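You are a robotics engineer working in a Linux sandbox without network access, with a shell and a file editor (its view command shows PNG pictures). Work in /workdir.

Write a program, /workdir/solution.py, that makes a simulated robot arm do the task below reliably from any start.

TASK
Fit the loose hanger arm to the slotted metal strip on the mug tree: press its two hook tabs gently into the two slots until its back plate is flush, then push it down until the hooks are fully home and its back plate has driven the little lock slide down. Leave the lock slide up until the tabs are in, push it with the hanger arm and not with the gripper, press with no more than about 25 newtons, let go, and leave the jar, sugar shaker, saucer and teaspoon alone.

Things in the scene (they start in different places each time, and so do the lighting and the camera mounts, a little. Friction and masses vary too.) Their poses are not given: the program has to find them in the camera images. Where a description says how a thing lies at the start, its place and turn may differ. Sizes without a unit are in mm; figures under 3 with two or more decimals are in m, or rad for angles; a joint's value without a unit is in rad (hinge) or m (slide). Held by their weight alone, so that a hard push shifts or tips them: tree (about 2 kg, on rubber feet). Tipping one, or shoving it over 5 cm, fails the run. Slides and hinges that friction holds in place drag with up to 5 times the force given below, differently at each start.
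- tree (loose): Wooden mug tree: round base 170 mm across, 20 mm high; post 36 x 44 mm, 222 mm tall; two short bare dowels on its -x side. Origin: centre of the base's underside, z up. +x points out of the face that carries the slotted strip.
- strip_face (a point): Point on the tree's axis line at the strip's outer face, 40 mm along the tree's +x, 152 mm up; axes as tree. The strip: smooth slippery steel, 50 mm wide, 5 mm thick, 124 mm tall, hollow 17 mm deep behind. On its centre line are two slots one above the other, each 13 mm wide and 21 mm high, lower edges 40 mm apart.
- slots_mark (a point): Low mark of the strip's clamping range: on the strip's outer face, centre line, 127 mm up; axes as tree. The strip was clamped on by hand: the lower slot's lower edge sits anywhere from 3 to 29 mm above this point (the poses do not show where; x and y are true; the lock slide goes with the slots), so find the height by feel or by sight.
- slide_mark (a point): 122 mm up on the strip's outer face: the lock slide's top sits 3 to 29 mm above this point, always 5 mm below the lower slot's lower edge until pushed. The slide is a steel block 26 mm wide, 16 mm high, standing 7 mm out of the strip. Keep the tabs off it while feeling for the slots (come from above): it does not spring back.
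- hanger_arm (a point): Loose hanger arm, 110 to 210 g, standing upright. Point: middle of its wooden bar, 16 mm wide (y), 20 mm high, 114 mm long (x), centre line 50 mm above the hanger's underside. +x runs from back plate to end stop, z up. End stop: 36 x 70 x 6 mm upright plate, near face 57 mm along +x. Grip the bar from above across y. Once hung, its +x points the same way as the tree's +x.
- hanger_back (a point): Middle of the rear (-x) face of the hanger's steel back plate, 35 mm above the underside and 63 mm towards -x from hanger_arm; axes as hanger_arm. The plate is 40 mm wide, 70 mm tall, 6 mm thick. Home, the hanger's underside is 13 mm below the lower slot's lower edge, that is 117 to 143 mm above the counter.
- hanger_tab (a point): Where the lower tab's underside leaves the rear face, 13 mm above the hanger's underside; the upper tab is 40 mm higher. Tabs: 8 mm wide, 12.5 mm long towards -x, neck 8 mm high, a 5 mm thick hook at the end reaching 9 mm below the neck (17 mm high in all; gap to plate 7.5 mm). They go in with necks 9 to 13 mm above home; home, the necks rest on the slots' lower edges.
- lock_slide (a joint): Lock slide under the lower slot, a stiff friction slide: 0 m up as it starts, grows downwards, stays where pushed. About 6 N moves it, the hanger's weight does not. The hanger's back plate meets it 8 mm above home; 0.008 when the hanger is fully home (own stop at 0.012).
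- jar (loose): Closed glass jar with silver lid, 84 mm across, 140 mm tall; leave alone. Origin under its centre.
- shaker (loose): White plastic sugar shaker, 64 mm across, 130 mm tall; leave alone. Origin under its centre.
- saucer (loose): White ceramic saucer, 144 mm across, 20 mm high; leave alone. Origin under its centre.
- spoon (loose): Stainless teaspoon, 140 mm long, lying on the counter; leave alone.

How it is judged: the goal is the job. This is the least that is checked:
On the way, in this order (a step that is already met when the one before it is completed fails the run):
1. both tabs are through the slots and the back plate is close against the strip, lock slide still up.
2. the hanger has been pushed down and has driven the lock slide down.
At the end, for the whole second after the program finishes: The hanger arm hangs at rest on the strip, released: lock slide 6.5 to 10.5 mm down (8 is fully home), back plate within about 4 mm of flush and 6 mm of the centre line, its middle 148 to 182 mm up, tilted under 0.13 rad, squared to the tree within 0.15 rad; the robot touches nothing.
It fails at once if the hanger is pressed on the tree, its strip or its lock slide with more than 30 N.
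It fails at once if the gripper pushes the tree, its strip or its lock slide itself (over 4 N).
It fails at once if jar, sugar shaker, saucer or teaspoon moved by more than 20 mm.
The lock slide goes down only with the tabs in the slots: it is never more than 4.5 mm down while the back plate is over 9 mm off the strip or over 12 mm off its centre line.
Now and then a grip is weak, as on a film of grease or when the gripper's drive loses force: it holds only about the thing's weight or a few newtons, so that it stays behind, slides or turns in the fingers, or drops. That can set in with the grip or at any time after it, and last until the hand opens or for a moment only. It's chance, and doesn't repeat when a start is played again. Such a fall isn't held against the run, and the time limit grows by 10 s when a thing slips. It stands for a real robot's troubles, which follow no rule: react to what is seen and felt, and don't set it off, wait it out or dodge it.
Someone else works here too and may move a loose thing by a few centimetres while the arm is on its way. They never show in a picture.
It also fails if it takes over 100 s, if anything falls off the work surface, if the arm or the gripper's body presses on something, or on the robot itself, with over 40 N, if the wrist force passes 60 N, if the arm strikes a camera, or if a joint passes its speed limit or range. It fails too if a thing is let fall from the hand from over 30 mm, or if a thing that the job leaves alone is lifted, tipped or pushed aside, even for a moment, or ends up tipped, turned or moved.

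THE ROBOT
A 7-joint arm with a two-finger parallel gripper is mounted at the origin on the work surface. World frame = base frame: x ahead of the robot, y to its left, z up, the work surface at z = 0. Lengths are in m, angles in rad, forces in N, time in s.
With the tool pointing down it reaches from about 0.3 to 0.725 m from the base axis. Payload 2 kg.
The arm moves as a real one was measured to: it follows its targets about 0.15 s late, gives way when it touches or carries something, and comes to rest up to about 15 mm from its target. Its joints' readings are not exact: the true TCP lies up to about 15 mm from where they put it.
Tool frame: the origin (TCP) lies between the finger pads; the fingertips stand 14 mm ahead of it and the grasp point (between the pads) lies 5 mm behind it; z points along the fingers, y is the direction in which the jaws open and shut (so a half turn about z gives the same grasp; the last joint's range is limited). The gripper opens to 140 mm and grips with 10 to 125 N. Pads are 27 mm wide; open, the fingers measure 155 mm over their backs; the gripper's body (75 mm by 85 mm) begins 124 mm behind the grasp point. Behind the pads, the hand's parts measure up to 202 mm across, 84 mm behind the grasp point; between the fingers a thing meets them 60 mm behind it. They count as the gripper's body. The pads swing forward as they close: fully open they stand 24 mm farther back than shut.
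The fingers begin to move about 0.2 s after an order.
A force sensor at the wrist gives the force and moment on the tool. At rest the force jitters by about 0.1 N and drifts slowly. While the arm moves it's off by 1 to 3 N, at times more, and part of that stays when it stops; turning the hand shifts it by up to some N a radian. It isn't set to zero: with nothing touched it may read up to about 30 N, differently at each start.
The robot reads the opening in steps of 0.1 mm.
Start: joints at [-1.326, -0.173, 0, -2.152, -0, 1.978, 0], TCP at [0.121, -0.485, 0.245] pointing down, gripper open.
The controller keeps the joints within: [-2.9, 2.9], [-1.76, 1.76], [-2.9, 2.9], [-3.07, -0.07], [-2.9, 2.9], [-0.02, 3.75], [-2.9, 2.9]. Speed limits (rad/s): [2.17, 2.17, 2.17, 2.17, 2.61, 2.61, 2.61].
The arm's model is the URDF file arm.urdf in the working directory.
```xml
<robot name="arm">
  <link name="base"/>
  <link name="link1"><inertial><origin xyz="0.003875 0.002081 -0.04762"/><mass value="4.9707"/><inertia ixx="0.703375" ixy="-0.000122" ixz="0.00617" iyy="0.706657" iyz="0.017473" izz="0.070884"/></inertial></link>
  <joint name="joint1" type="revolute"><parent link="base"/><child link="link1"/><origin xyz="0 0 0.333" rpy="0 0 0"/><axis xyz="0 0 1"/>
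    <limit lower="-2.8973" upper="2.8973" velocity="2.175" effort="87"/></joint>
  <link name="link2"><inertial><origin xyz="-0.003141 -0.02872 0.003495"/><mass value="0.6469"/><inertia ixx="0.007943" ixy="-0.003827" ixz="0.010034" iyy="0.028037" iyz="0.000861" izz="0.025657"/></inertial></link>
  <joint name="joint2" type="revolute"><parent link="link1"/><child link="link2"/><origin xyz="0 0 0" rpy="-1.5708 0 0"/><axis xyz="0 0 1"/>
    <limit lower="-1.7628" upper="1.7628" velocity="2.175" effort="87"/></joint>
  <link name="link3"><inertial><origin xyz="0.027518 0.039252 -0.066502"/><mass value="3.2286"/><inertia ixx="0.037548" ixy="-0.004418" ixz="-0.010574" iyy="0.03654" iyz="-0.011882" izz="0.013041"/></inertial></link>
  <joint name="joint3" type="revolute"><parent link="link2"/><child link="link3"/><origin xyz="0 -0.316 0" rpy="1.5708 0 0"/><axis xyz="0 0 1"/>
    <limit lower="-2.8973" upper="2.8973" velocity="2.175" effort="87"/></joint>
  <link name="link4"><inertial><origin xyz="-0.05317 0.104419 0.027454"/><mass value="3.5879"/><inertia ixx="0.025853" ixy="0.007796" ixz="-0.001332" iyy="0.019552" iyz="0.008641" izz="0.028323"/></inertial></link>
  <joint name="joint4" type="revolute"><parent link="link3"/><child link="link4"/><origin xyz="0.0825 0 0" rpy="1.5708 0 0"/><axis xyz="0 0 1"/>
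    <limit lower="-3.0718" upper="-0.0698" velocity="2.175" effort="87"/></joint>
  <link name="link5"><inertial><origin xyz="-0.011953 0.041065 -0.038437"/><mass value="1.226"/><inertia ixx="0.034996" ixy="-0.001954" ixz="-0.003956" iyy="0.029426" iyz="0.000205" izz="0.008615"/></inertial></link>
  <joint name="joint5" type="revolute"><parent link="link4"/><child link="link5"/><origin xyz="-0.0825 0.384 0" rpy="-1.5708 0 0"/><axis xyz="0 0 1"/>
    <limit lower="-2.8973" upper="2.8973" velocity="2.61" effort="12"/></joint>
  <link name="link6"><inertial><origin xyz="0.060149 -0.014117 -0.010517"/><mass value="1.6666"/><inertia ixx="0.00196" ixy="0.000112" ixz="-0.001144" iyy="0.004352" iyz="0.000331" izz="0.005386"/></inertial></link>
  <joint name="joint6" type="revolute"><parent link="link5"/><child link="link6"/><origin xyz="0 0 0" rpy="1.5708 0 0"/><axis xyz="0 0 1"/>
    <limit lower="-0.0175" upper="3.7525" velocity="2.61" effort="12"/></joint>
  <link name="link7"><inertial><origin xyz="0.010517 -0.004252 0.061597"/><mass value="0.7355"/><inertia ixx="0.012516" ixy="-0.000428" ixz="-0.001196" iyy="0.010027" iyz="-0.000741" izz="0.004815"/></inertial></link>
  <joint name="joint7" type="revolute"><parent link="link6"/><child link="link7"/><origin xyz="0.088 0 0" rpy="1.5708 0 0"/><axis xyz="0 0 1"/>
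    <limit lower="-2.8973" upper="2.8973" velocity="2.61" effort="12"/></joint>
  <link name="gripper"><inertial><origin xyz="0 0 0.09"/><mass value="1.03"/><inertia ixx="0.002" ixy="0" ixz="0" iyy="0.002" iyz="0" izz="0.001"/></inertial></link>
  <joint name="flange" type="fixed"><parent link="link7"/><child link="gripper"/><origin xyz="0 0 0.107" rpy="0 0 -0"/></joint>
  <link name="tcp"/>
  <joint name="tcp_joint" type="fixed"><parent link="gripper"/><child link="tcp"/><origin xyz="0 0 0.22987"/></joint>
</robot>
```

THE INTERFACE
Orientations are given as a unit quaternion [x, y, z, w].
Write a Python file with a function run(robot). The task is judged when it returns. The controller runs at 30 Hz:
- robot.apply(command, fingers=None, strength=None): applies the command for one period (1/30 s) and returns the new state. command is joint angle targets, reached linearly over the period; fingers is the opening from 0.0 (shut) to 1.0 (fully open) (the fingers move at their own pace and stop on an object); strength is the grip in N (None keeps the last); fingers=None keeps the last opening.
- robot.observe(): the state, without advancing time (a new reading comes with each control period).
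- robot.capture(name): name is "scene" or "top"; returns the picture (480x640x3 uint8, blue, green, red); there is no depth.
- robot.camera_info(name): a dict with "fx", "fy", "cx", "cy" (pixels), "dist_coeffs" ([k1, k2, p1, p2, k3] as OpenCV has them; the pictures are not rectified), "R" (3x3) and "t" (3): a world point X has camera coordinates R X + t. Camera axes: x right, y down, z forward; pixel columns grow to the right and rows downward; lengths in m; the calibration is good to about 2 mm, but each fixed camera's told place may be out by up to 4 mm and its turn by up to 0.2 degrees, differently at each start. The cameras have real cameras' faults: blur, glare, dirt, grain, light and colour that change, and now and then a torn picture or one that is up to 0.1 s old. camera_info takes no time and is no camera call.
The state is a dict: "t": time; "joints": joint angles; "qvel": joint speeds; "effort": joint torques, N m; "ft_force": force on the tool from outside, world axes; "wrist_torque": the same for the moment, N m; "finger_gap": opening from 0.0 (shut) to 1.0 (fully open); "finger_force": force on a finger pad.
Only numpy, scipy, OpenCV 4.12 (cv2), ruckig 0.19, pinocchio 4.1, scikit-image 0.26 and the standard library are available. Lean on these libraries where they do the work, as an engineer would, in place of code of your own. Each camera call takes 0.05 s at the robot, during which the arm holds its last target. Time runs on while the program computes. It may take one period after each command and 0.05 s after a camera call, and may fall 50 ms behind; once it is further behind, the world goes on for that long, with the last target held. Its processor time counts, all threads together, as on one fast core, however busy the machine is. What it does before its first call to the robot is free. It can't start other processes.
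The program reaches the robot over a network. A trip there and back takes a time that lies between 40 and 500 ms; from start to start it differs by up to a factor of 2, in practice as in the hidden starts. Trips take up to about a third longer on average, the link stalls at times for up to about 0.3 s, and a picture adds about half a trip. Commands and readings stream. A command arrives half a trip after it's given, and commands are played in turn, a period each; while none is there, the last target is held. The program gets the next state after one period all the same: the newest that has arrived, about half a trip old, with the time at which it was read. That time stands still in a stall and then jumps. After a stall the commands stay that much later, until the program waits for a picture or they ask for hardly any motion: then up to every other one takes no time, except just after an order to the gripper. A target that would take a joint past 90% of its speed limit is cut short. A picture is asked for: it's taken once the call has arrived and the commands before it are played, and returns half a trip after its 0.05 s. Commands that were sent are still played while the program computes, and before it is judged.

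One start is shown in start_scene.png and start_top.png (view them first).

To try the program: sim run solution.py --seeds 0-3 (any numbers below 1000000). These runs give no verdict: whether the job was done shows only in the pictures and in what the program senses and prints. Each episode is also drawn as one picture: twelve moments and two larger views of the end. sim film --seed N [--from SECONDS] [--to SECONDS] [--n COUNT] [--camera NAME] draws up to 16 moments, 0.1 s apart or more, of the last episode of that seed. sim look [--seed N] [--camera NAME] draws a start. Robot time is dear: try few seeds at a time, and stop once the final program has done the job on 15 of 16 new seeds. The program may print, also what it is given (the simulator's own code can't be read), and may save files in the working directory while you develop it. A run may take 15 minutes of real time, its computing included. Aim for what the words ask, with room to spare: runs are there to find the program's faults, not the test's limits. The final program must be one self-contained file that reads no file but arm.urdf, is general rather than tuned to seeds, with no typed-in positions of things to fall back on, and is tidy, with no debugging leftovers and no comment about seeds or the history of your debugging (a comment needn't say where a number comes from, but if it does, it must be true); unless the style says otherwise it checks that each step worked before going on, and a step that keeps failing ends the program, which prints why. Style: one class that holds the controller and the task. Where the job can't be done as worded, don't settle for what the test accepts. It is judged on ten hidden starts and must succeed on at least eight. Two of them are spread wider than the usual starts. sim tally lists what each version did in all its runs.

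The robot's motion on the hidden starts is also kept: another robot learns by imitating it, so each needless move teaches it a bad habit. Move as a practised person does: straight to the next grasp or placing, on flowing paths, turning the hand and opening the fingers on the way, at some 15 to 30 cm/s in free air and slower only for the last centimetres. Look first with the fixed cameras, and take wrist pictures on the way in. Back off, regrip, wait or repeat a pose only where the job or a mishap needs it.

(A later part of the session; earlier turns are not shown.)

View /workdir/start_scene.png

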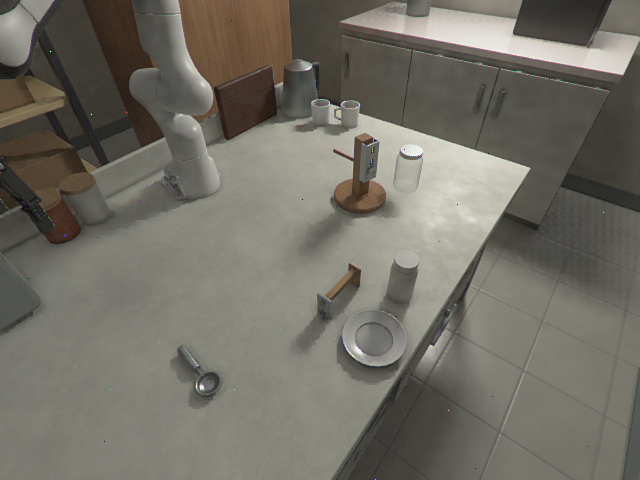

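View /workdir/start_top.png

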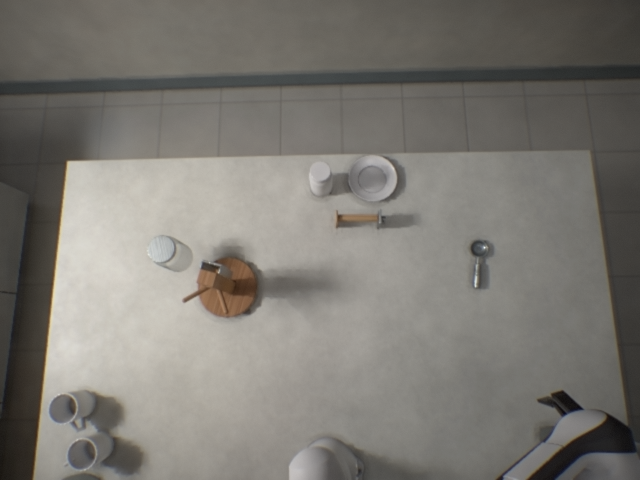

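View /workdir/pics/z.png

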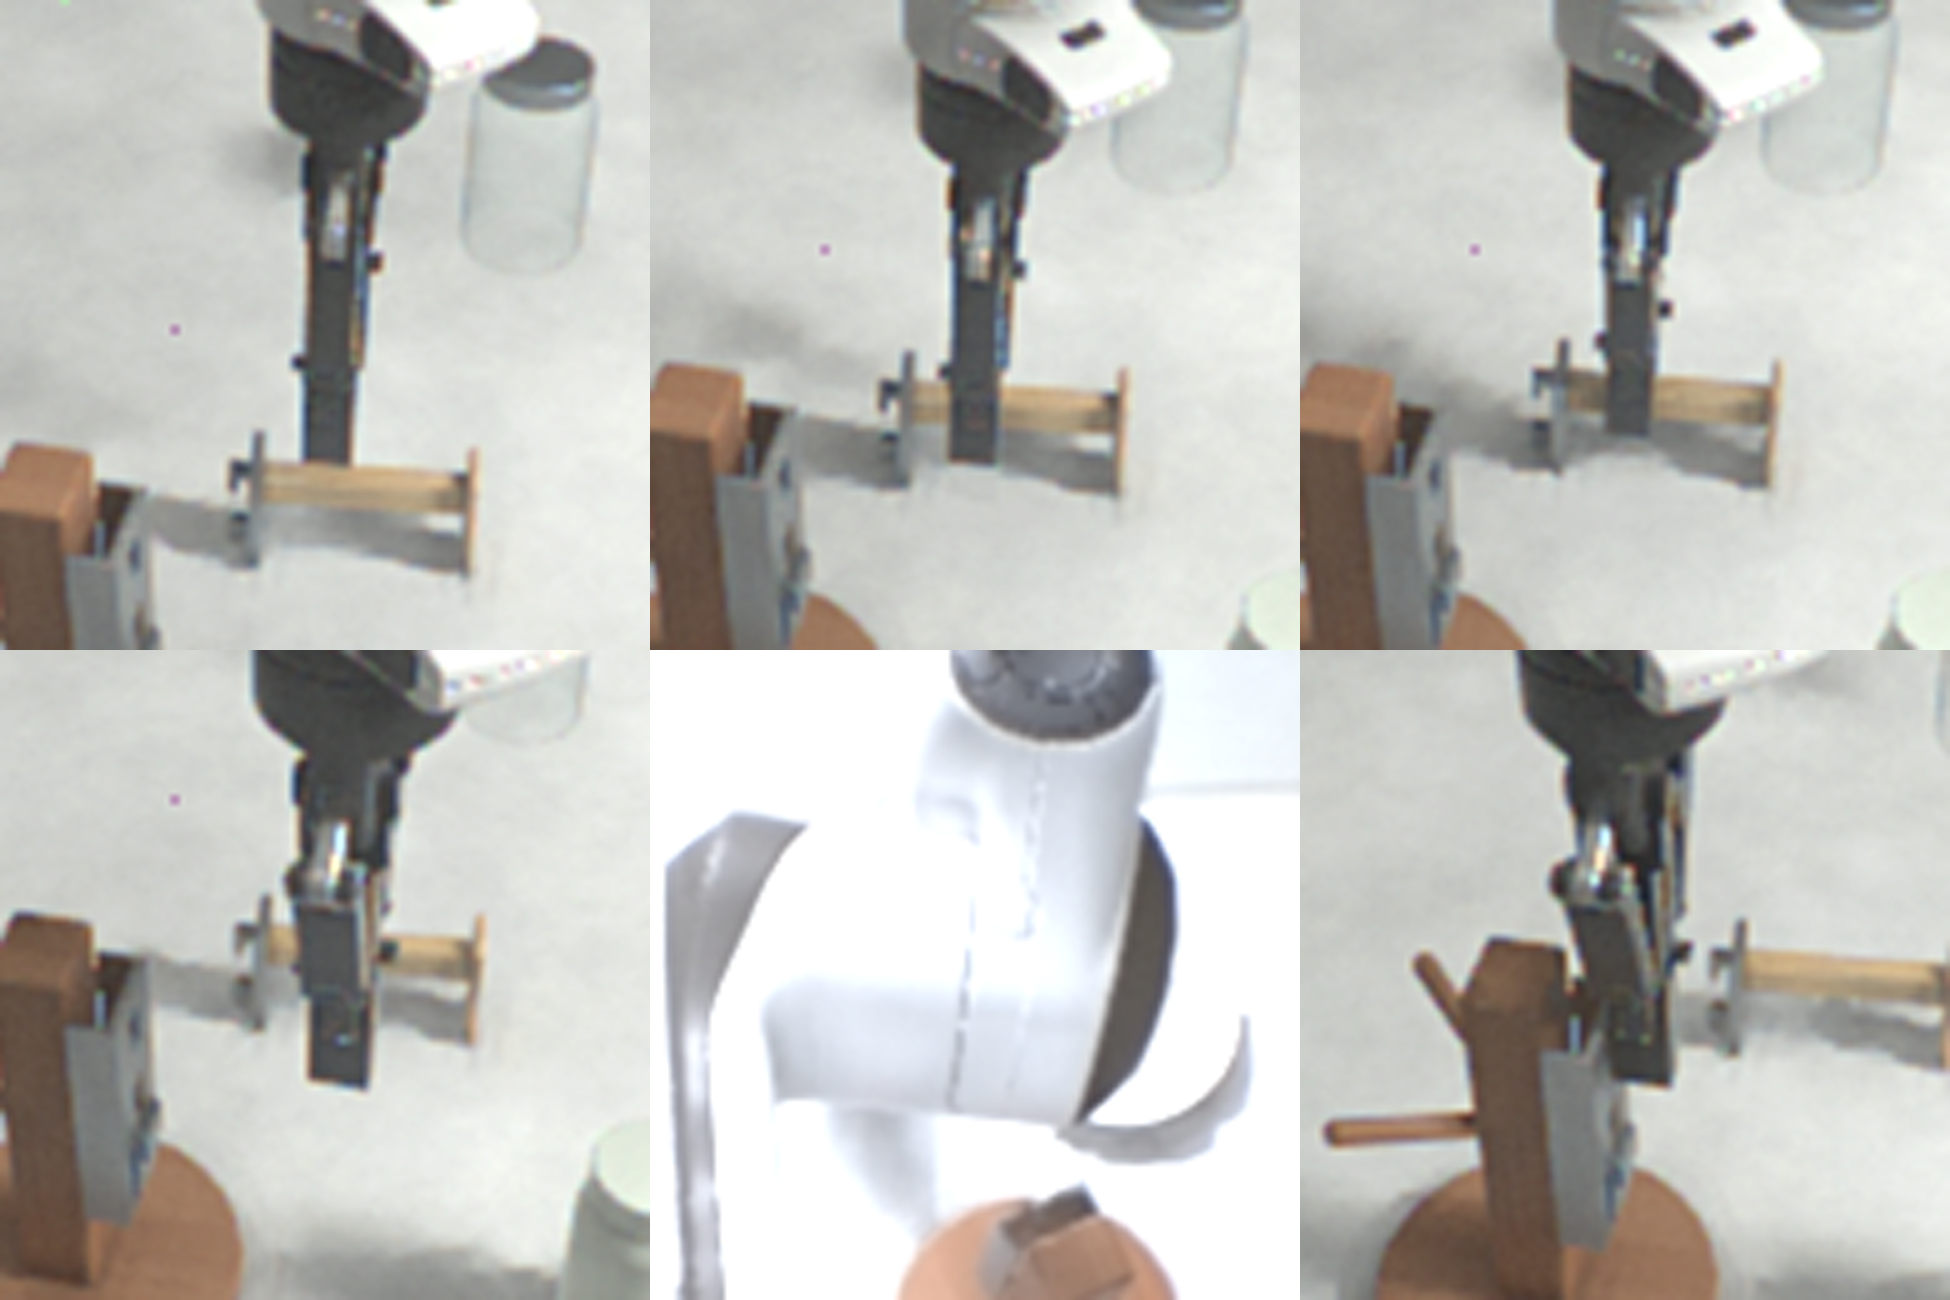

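```bash
cd /workdir; cat > dev/a2.py <<'EOF'
import sys; sys.path.insert(0,'/workdir/dev')
from exp1 import *
from scipy.optimize import least_squares
d=pickle.load(open(sys.argv[1],'rb')); L=d['log']
t=np.array([s['t'] for *_,s in L]); Q=np.array([s['joints'] for *_,s in L]); V=np.array([s['qvel'] for *_,s in L]); E=np.array([s['effort'] for *_,s in L]); C=np.array([l[2] for l in L])
print(np.unique(np.diff(t).round(3),return_counts=True))
Gv=np.array([pin.computeGeneralizedGravity(M,D,q).copy() for q in Q]); J=np.array([pin.computeFrameJacobian(M,D,q,F,pin.LOCAL_WORLD_ALIGNED).copy() for q in Q])
tau=E-Gv
for i in list(range(130,170,8))+list(range(470,560,6))+list(range(800,830,8)): print(i,L[i][0],tau[i].round(2),(V[i]*1000).round(0),((C[i]-Q[i])*1000).round(0))
for off in(0,.107,.23):
  Jf=J.copy()
  for i,q in enumerate(Q):
    z=fk(q)[:3,2]*-off; Jf[i,:3]+=np.cross(J[i,3:].T,z).T
  for dl in (2,3,4,5):
    e=np.roll(C,dl,0)-Q
    cols=[np.eye(7)[j]*e for j in range(7)]+[np.einsum('nki,nkj,nj->ni',Jf[:,a],Jf[:,a],e) for a in(slice(0,3),slice(3,6))]
    cols+=[-np.eye(7)[j]*V for j in range(7)]+[-np.einsum('nki,nkj,nj->ni',Jf[:,a],Jf[:,a],V) for a in(slice(0,3),slice(3,6))]
    cols+=[np.eye(7)[j]+0*V for j in range(7)]
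    A=np.stack(cols,-1)[10:].reshape(-1,len(cols)); y=tau[10:].ravel()
    x=np.linalg.lstsq(A,y,rcond=None)[0]; print(off,dl,(A@x-y).std().round(3),y.std().round(3),x.round(1))
EOF
python3 dev/a2.py data/e1_548.pkl
```

```text
(array([0.025, 0.033, 0.042, 0.258, 0.267, 0.275, 0.475, 0.483]), array([226, 525, 222,   2,   1,   3,   2,   1]))
130 approach [ 1.1  -1.27 -0.68  0.15 -0.89  0.86 -0.37] [-0. -2.  2.  0.  1.  3. -0.] [ 20.  -9. -20. -12. -15.  23. -10.]
138 approach [ 1.11 -1.26 -0.68  0.13 -0.9   0.85 -0.37] [-0.  1. -2. -0. -0. -1. -3.] [ 20.  -9. -20. -12. -15.  23. -10.]
146 approach [ 1.1  -1.25 -0.69  0.14 -0.89  0.84 -0.37] [ 0. -2. -0. -1.  2. -1.  1.] [ 20.  -9. -20. -12. -15.  23. -10.]
154 down [ 1.11 -1.25 -0.68  0.13 -0.9   0.86 -0.37] [-1.  1. -1. -2. -0.  1.  0.] [ 20.  -6. -20. -14. -15.  28. -10.]
162 down [ 1.11  1.34 -0.69 -1.34 -0.88  0.77 -0.37] [  1.   5.  -1. -47.   1.  56.   2.] [ 20.  27. -20. -28. -15.  74. -10.]
470 ramp0 [-0.54  0.14  0.88  1.13 -0.53  0.23 -0.28] [-1.  1.  1.  0.  1. -1. -1.] [-13.   7.  16.  12. -11.  -2. -10.]
476 ramp0 [-0.67 -0.1   0.76  0.73 -0.53  0.18 -0.29] [ 0.  1.  0.  0.  0. -0. -1.] [-14.  -2.  16.  -2. -11.   2. -10.]
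482 ramp0 [-0.9  -0.51  0.6   0.1  -0.57  0.12 -0.28] [-1. -2. -1.  2. -1.  2. -0.] [-14. -10.  16. -15. -11.   7. -11.]
488 ramp0 [-1.05 -1.02  0.44 -0.4  -0.58  0.05 -0.3 ] [-1.  1.  2. -8.  1.  0. -0.] [-15. -19.  16. -27. -11.  11. -12.]
494 ramp0 [-0.98 -2.19  0.51 -0.28 -0.58  0.17 -0.31] [ -2.   2.   2. -17.  -1.   1.   0.] [-15. -27.  16. -38. -11.  16. -12.]
500 ramp0 [-0.98 -3.28  0.5  -0.27 -0.59  0.24 -0.32] [ -3.   1.  -1. -12.   1.  -0.  -1.] [-15. -36.  16. -47. -11.  20. -13.]
506 ramp0 [-0.99 -3.66  0.5  -0.22 -0.58  0.34 -0.35] [ -3. -30.  -1. -41.   2.  -0.  -1.] [-15. -37.  16. -48. -11.  22. -13.]
512 ramp0 [-0.92 -3.12  0.55 -0.25 -0.58  0.43 -0.34] [  0. -29.   0. -38.  -2.   1.  -3.] [-14. -30.  16. -39. -11.  22. -13.]
518 ramp0 [-0.93 -3.17  0.57 -0.31 -0.58  0.48 -0.34] [-1. -3.  0. -4. -2.  0.  0.] [-14. -27.  16. -36. -11.  22. -13.]
524 ramp1 [-0.83 -3.27  0.66 -0.27 -0.57  0.49 -0.34] [ 0. -2.  1.  1.  1.  1. -0.] [-11. -28.  16. -37. -11.  23.  -9.]
530 ramp1 [-0.02 -3.37  1.1  -0.29 -0.51  0.5  -0.26] [-0. -1. 17. -2.  0. -0. -0.] [ -7. -30.  15. -39. -11.  23.  -5.]
536 ramp1 [ 0.12 -3.35  0.84 -0.28 -0.52  0.52 -0.16] [ 0. -7. 17. -8.  1.  2. -0.] [ -3. -30.  11. -39. -11.  24.  -2.]
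542 ramp1 [ 0.54 -3.32  0.92 -0.29 -0.48  0.53 -0.08] [-0. -4. 15. -9. -2.  1. -0.] [  0. -30.   8. -39. -11.  24.   2.]
548 ramp1 [ 0.87 -3.32  0.92 -0.28 -0.45  0.56 -0.01] [-0. -6. 16. -7.  1.  2.  1.] [  4. -30.   4. -39. -11.  25.   6.]
554 ramp1 [ 1.09 -3.33  0.97 -0.28 -0.44  0.57  0.09] [10. -4.  6. -5.  2.  1.  0.] [  7. -30.   1. -39. -11.  26.   9.]
800 touch [-1.   -3.29 -0.7  -0.3  -0.73  0.85 -0.37] [-10. -31.   1. -47.   2.  13. -10.] [ -6. -39.   1. -53. -11.  37. -18.]
808 touch [-1.02 -3.28 -0.7  -0.31 -0.73  0.84 -0.38] [ -8. -33.   1. -46.  -3.  13.  -9.] [ -6. -39.   1. -53. -11.  37. -18.]
816 touch [-1.01 -3.28 -0.7  -0.31 -0.73  0.84 -0.39] [-10. -31.  -1. -47.   1.  14. -11.] [ -6. -38.   1. -52. -11.  37. -18.]
824 touch [-1.02 -3.26 -0.71 -0.31 -0.73  0.85 -0.38] [-11. -36.   0. -45.  -2.  15. -10.] [ -6. -38.   1. -52. -11.  37. -18.]
0 2 0.372 1.104 [ 58.6  60.4  36.3   8.5  19.3  26.7  16.4 171.3 -12.6  14.5  11.2   1.8   3.4  11.9   4.7   3.8  17.5  -2.5   0.3  -1.    0.3   0.2  -0.5   0.2  -0.3]
0 3 0.327 1.104 [ 62.2  70.3  35.8   8.5  23.   31.9  19.8 228.2 -16.4  13.3  11.9   2.3   3.6  13.4   5.3   3.8  20.8  -2.8   0.4  -0.8   0.5   0.2  -0.5   0.1  -0.4]
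0 4 0.292 1.104 [ 63.8  80.6  35.2   8.   29.7  37.1  22.7 290.  -20.8  11.5  12.1   2.4   3.6  14.5   5.5   3.4  21.3  -2.8   0.6  -0.6   0.7   0.2  -0.4   0.1  -0.4]
0 5 0.28 1.104 [ 63.9  89.7  34.8   6.9  38.4  41.2  24.4 341.9 -24.5   9.4  11.4   1.9   3.5  14.7   5.2   2.8  17.   -2.6   0.8  -0.5   0.8   0.1  -0.3   0.1  -0.4]
0.107 2 0.352 1.104 [ 53.7  53.3  38.7  10.2  26.6  25.4  16.9 214.1  -7.   13.3  10.3   5.8   3.9   8.3   4.2   3.4  23.8  -1.1   0.1  -1.    0.2   0.2  -0.4   0.2  -0.2]
0.107 3 0.293 1.104 [ 56.5  59.9  39.2  11.1  28.1  29.9  19.3 296.5  -7.8  12.2  10.8   6.5   4.3   9.6   4.7   3.3  29.4  -0.9   0.3  -0.8   0.3   0.2  -0.4   0.1  -0.2]
0.107 4 0.235 1.104 [ 57.2  66.   39.9  11.4  30.6  34.3  21.2 397.3  -8.5  10.5  10.7   6.5   4.4  10.4   4.9   2.9  32.3  -0.7   0.4  -0.6   0.5   0.1  -0.3   0.1  -0.2]
0.107 5 0.2 1.104 [ 56.3  71.2  40.6  11.1  34.6  37.8  22.  495.6  -8.9   8.5  10.    5.3   4.4  10.5   4.7   2.4  28.7  -0.4   0.6  -0.3   0.6   0.1  -0.2   0.1  -0.2]
0.23 2 0.341 1.104 [ 48.2  42.2  41.5  14.5  42.   22.   17.4 251.6  -2.9  11.8   8.9   9.    4.9   2.9   3.2   3.2  29.2   0.   -0.   -1.    0.    0.2  -0.2   0.2  -0.2]
0.23 3 0.272 1.104 [ 48.9  43.1  43.8  17.4  42.5  24.7  17.8 356.3  -0.4  10.5   8.8   9.9   5.6   3.9   3.3   2.8  36.7   0.6  -0.   -0.7   0.    0.2  -0.2   0.1  -0.1]
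0.23 4 0.191 1.104 [ 46.9  40.6  46.8  20.5  41.2  26.4  16.9 497.7   3.7   8.7   8.1   9.7   6.1   4.2   3.2   2.2  42.1   1.2   0.   -0.5   0.1   0.1  -0.1   0.1  -0.1]
0.23 5 0.116 1.104 [ 42.7  35.5  50.1  23.   38.8  27.   14.3 654.8   8.8   6.7   7.2   7.8   6.2   3.7   2.7   1.6  40.3   1.7   0.   -0.2   0.1   0.   -0.    0.   -0. ]
```

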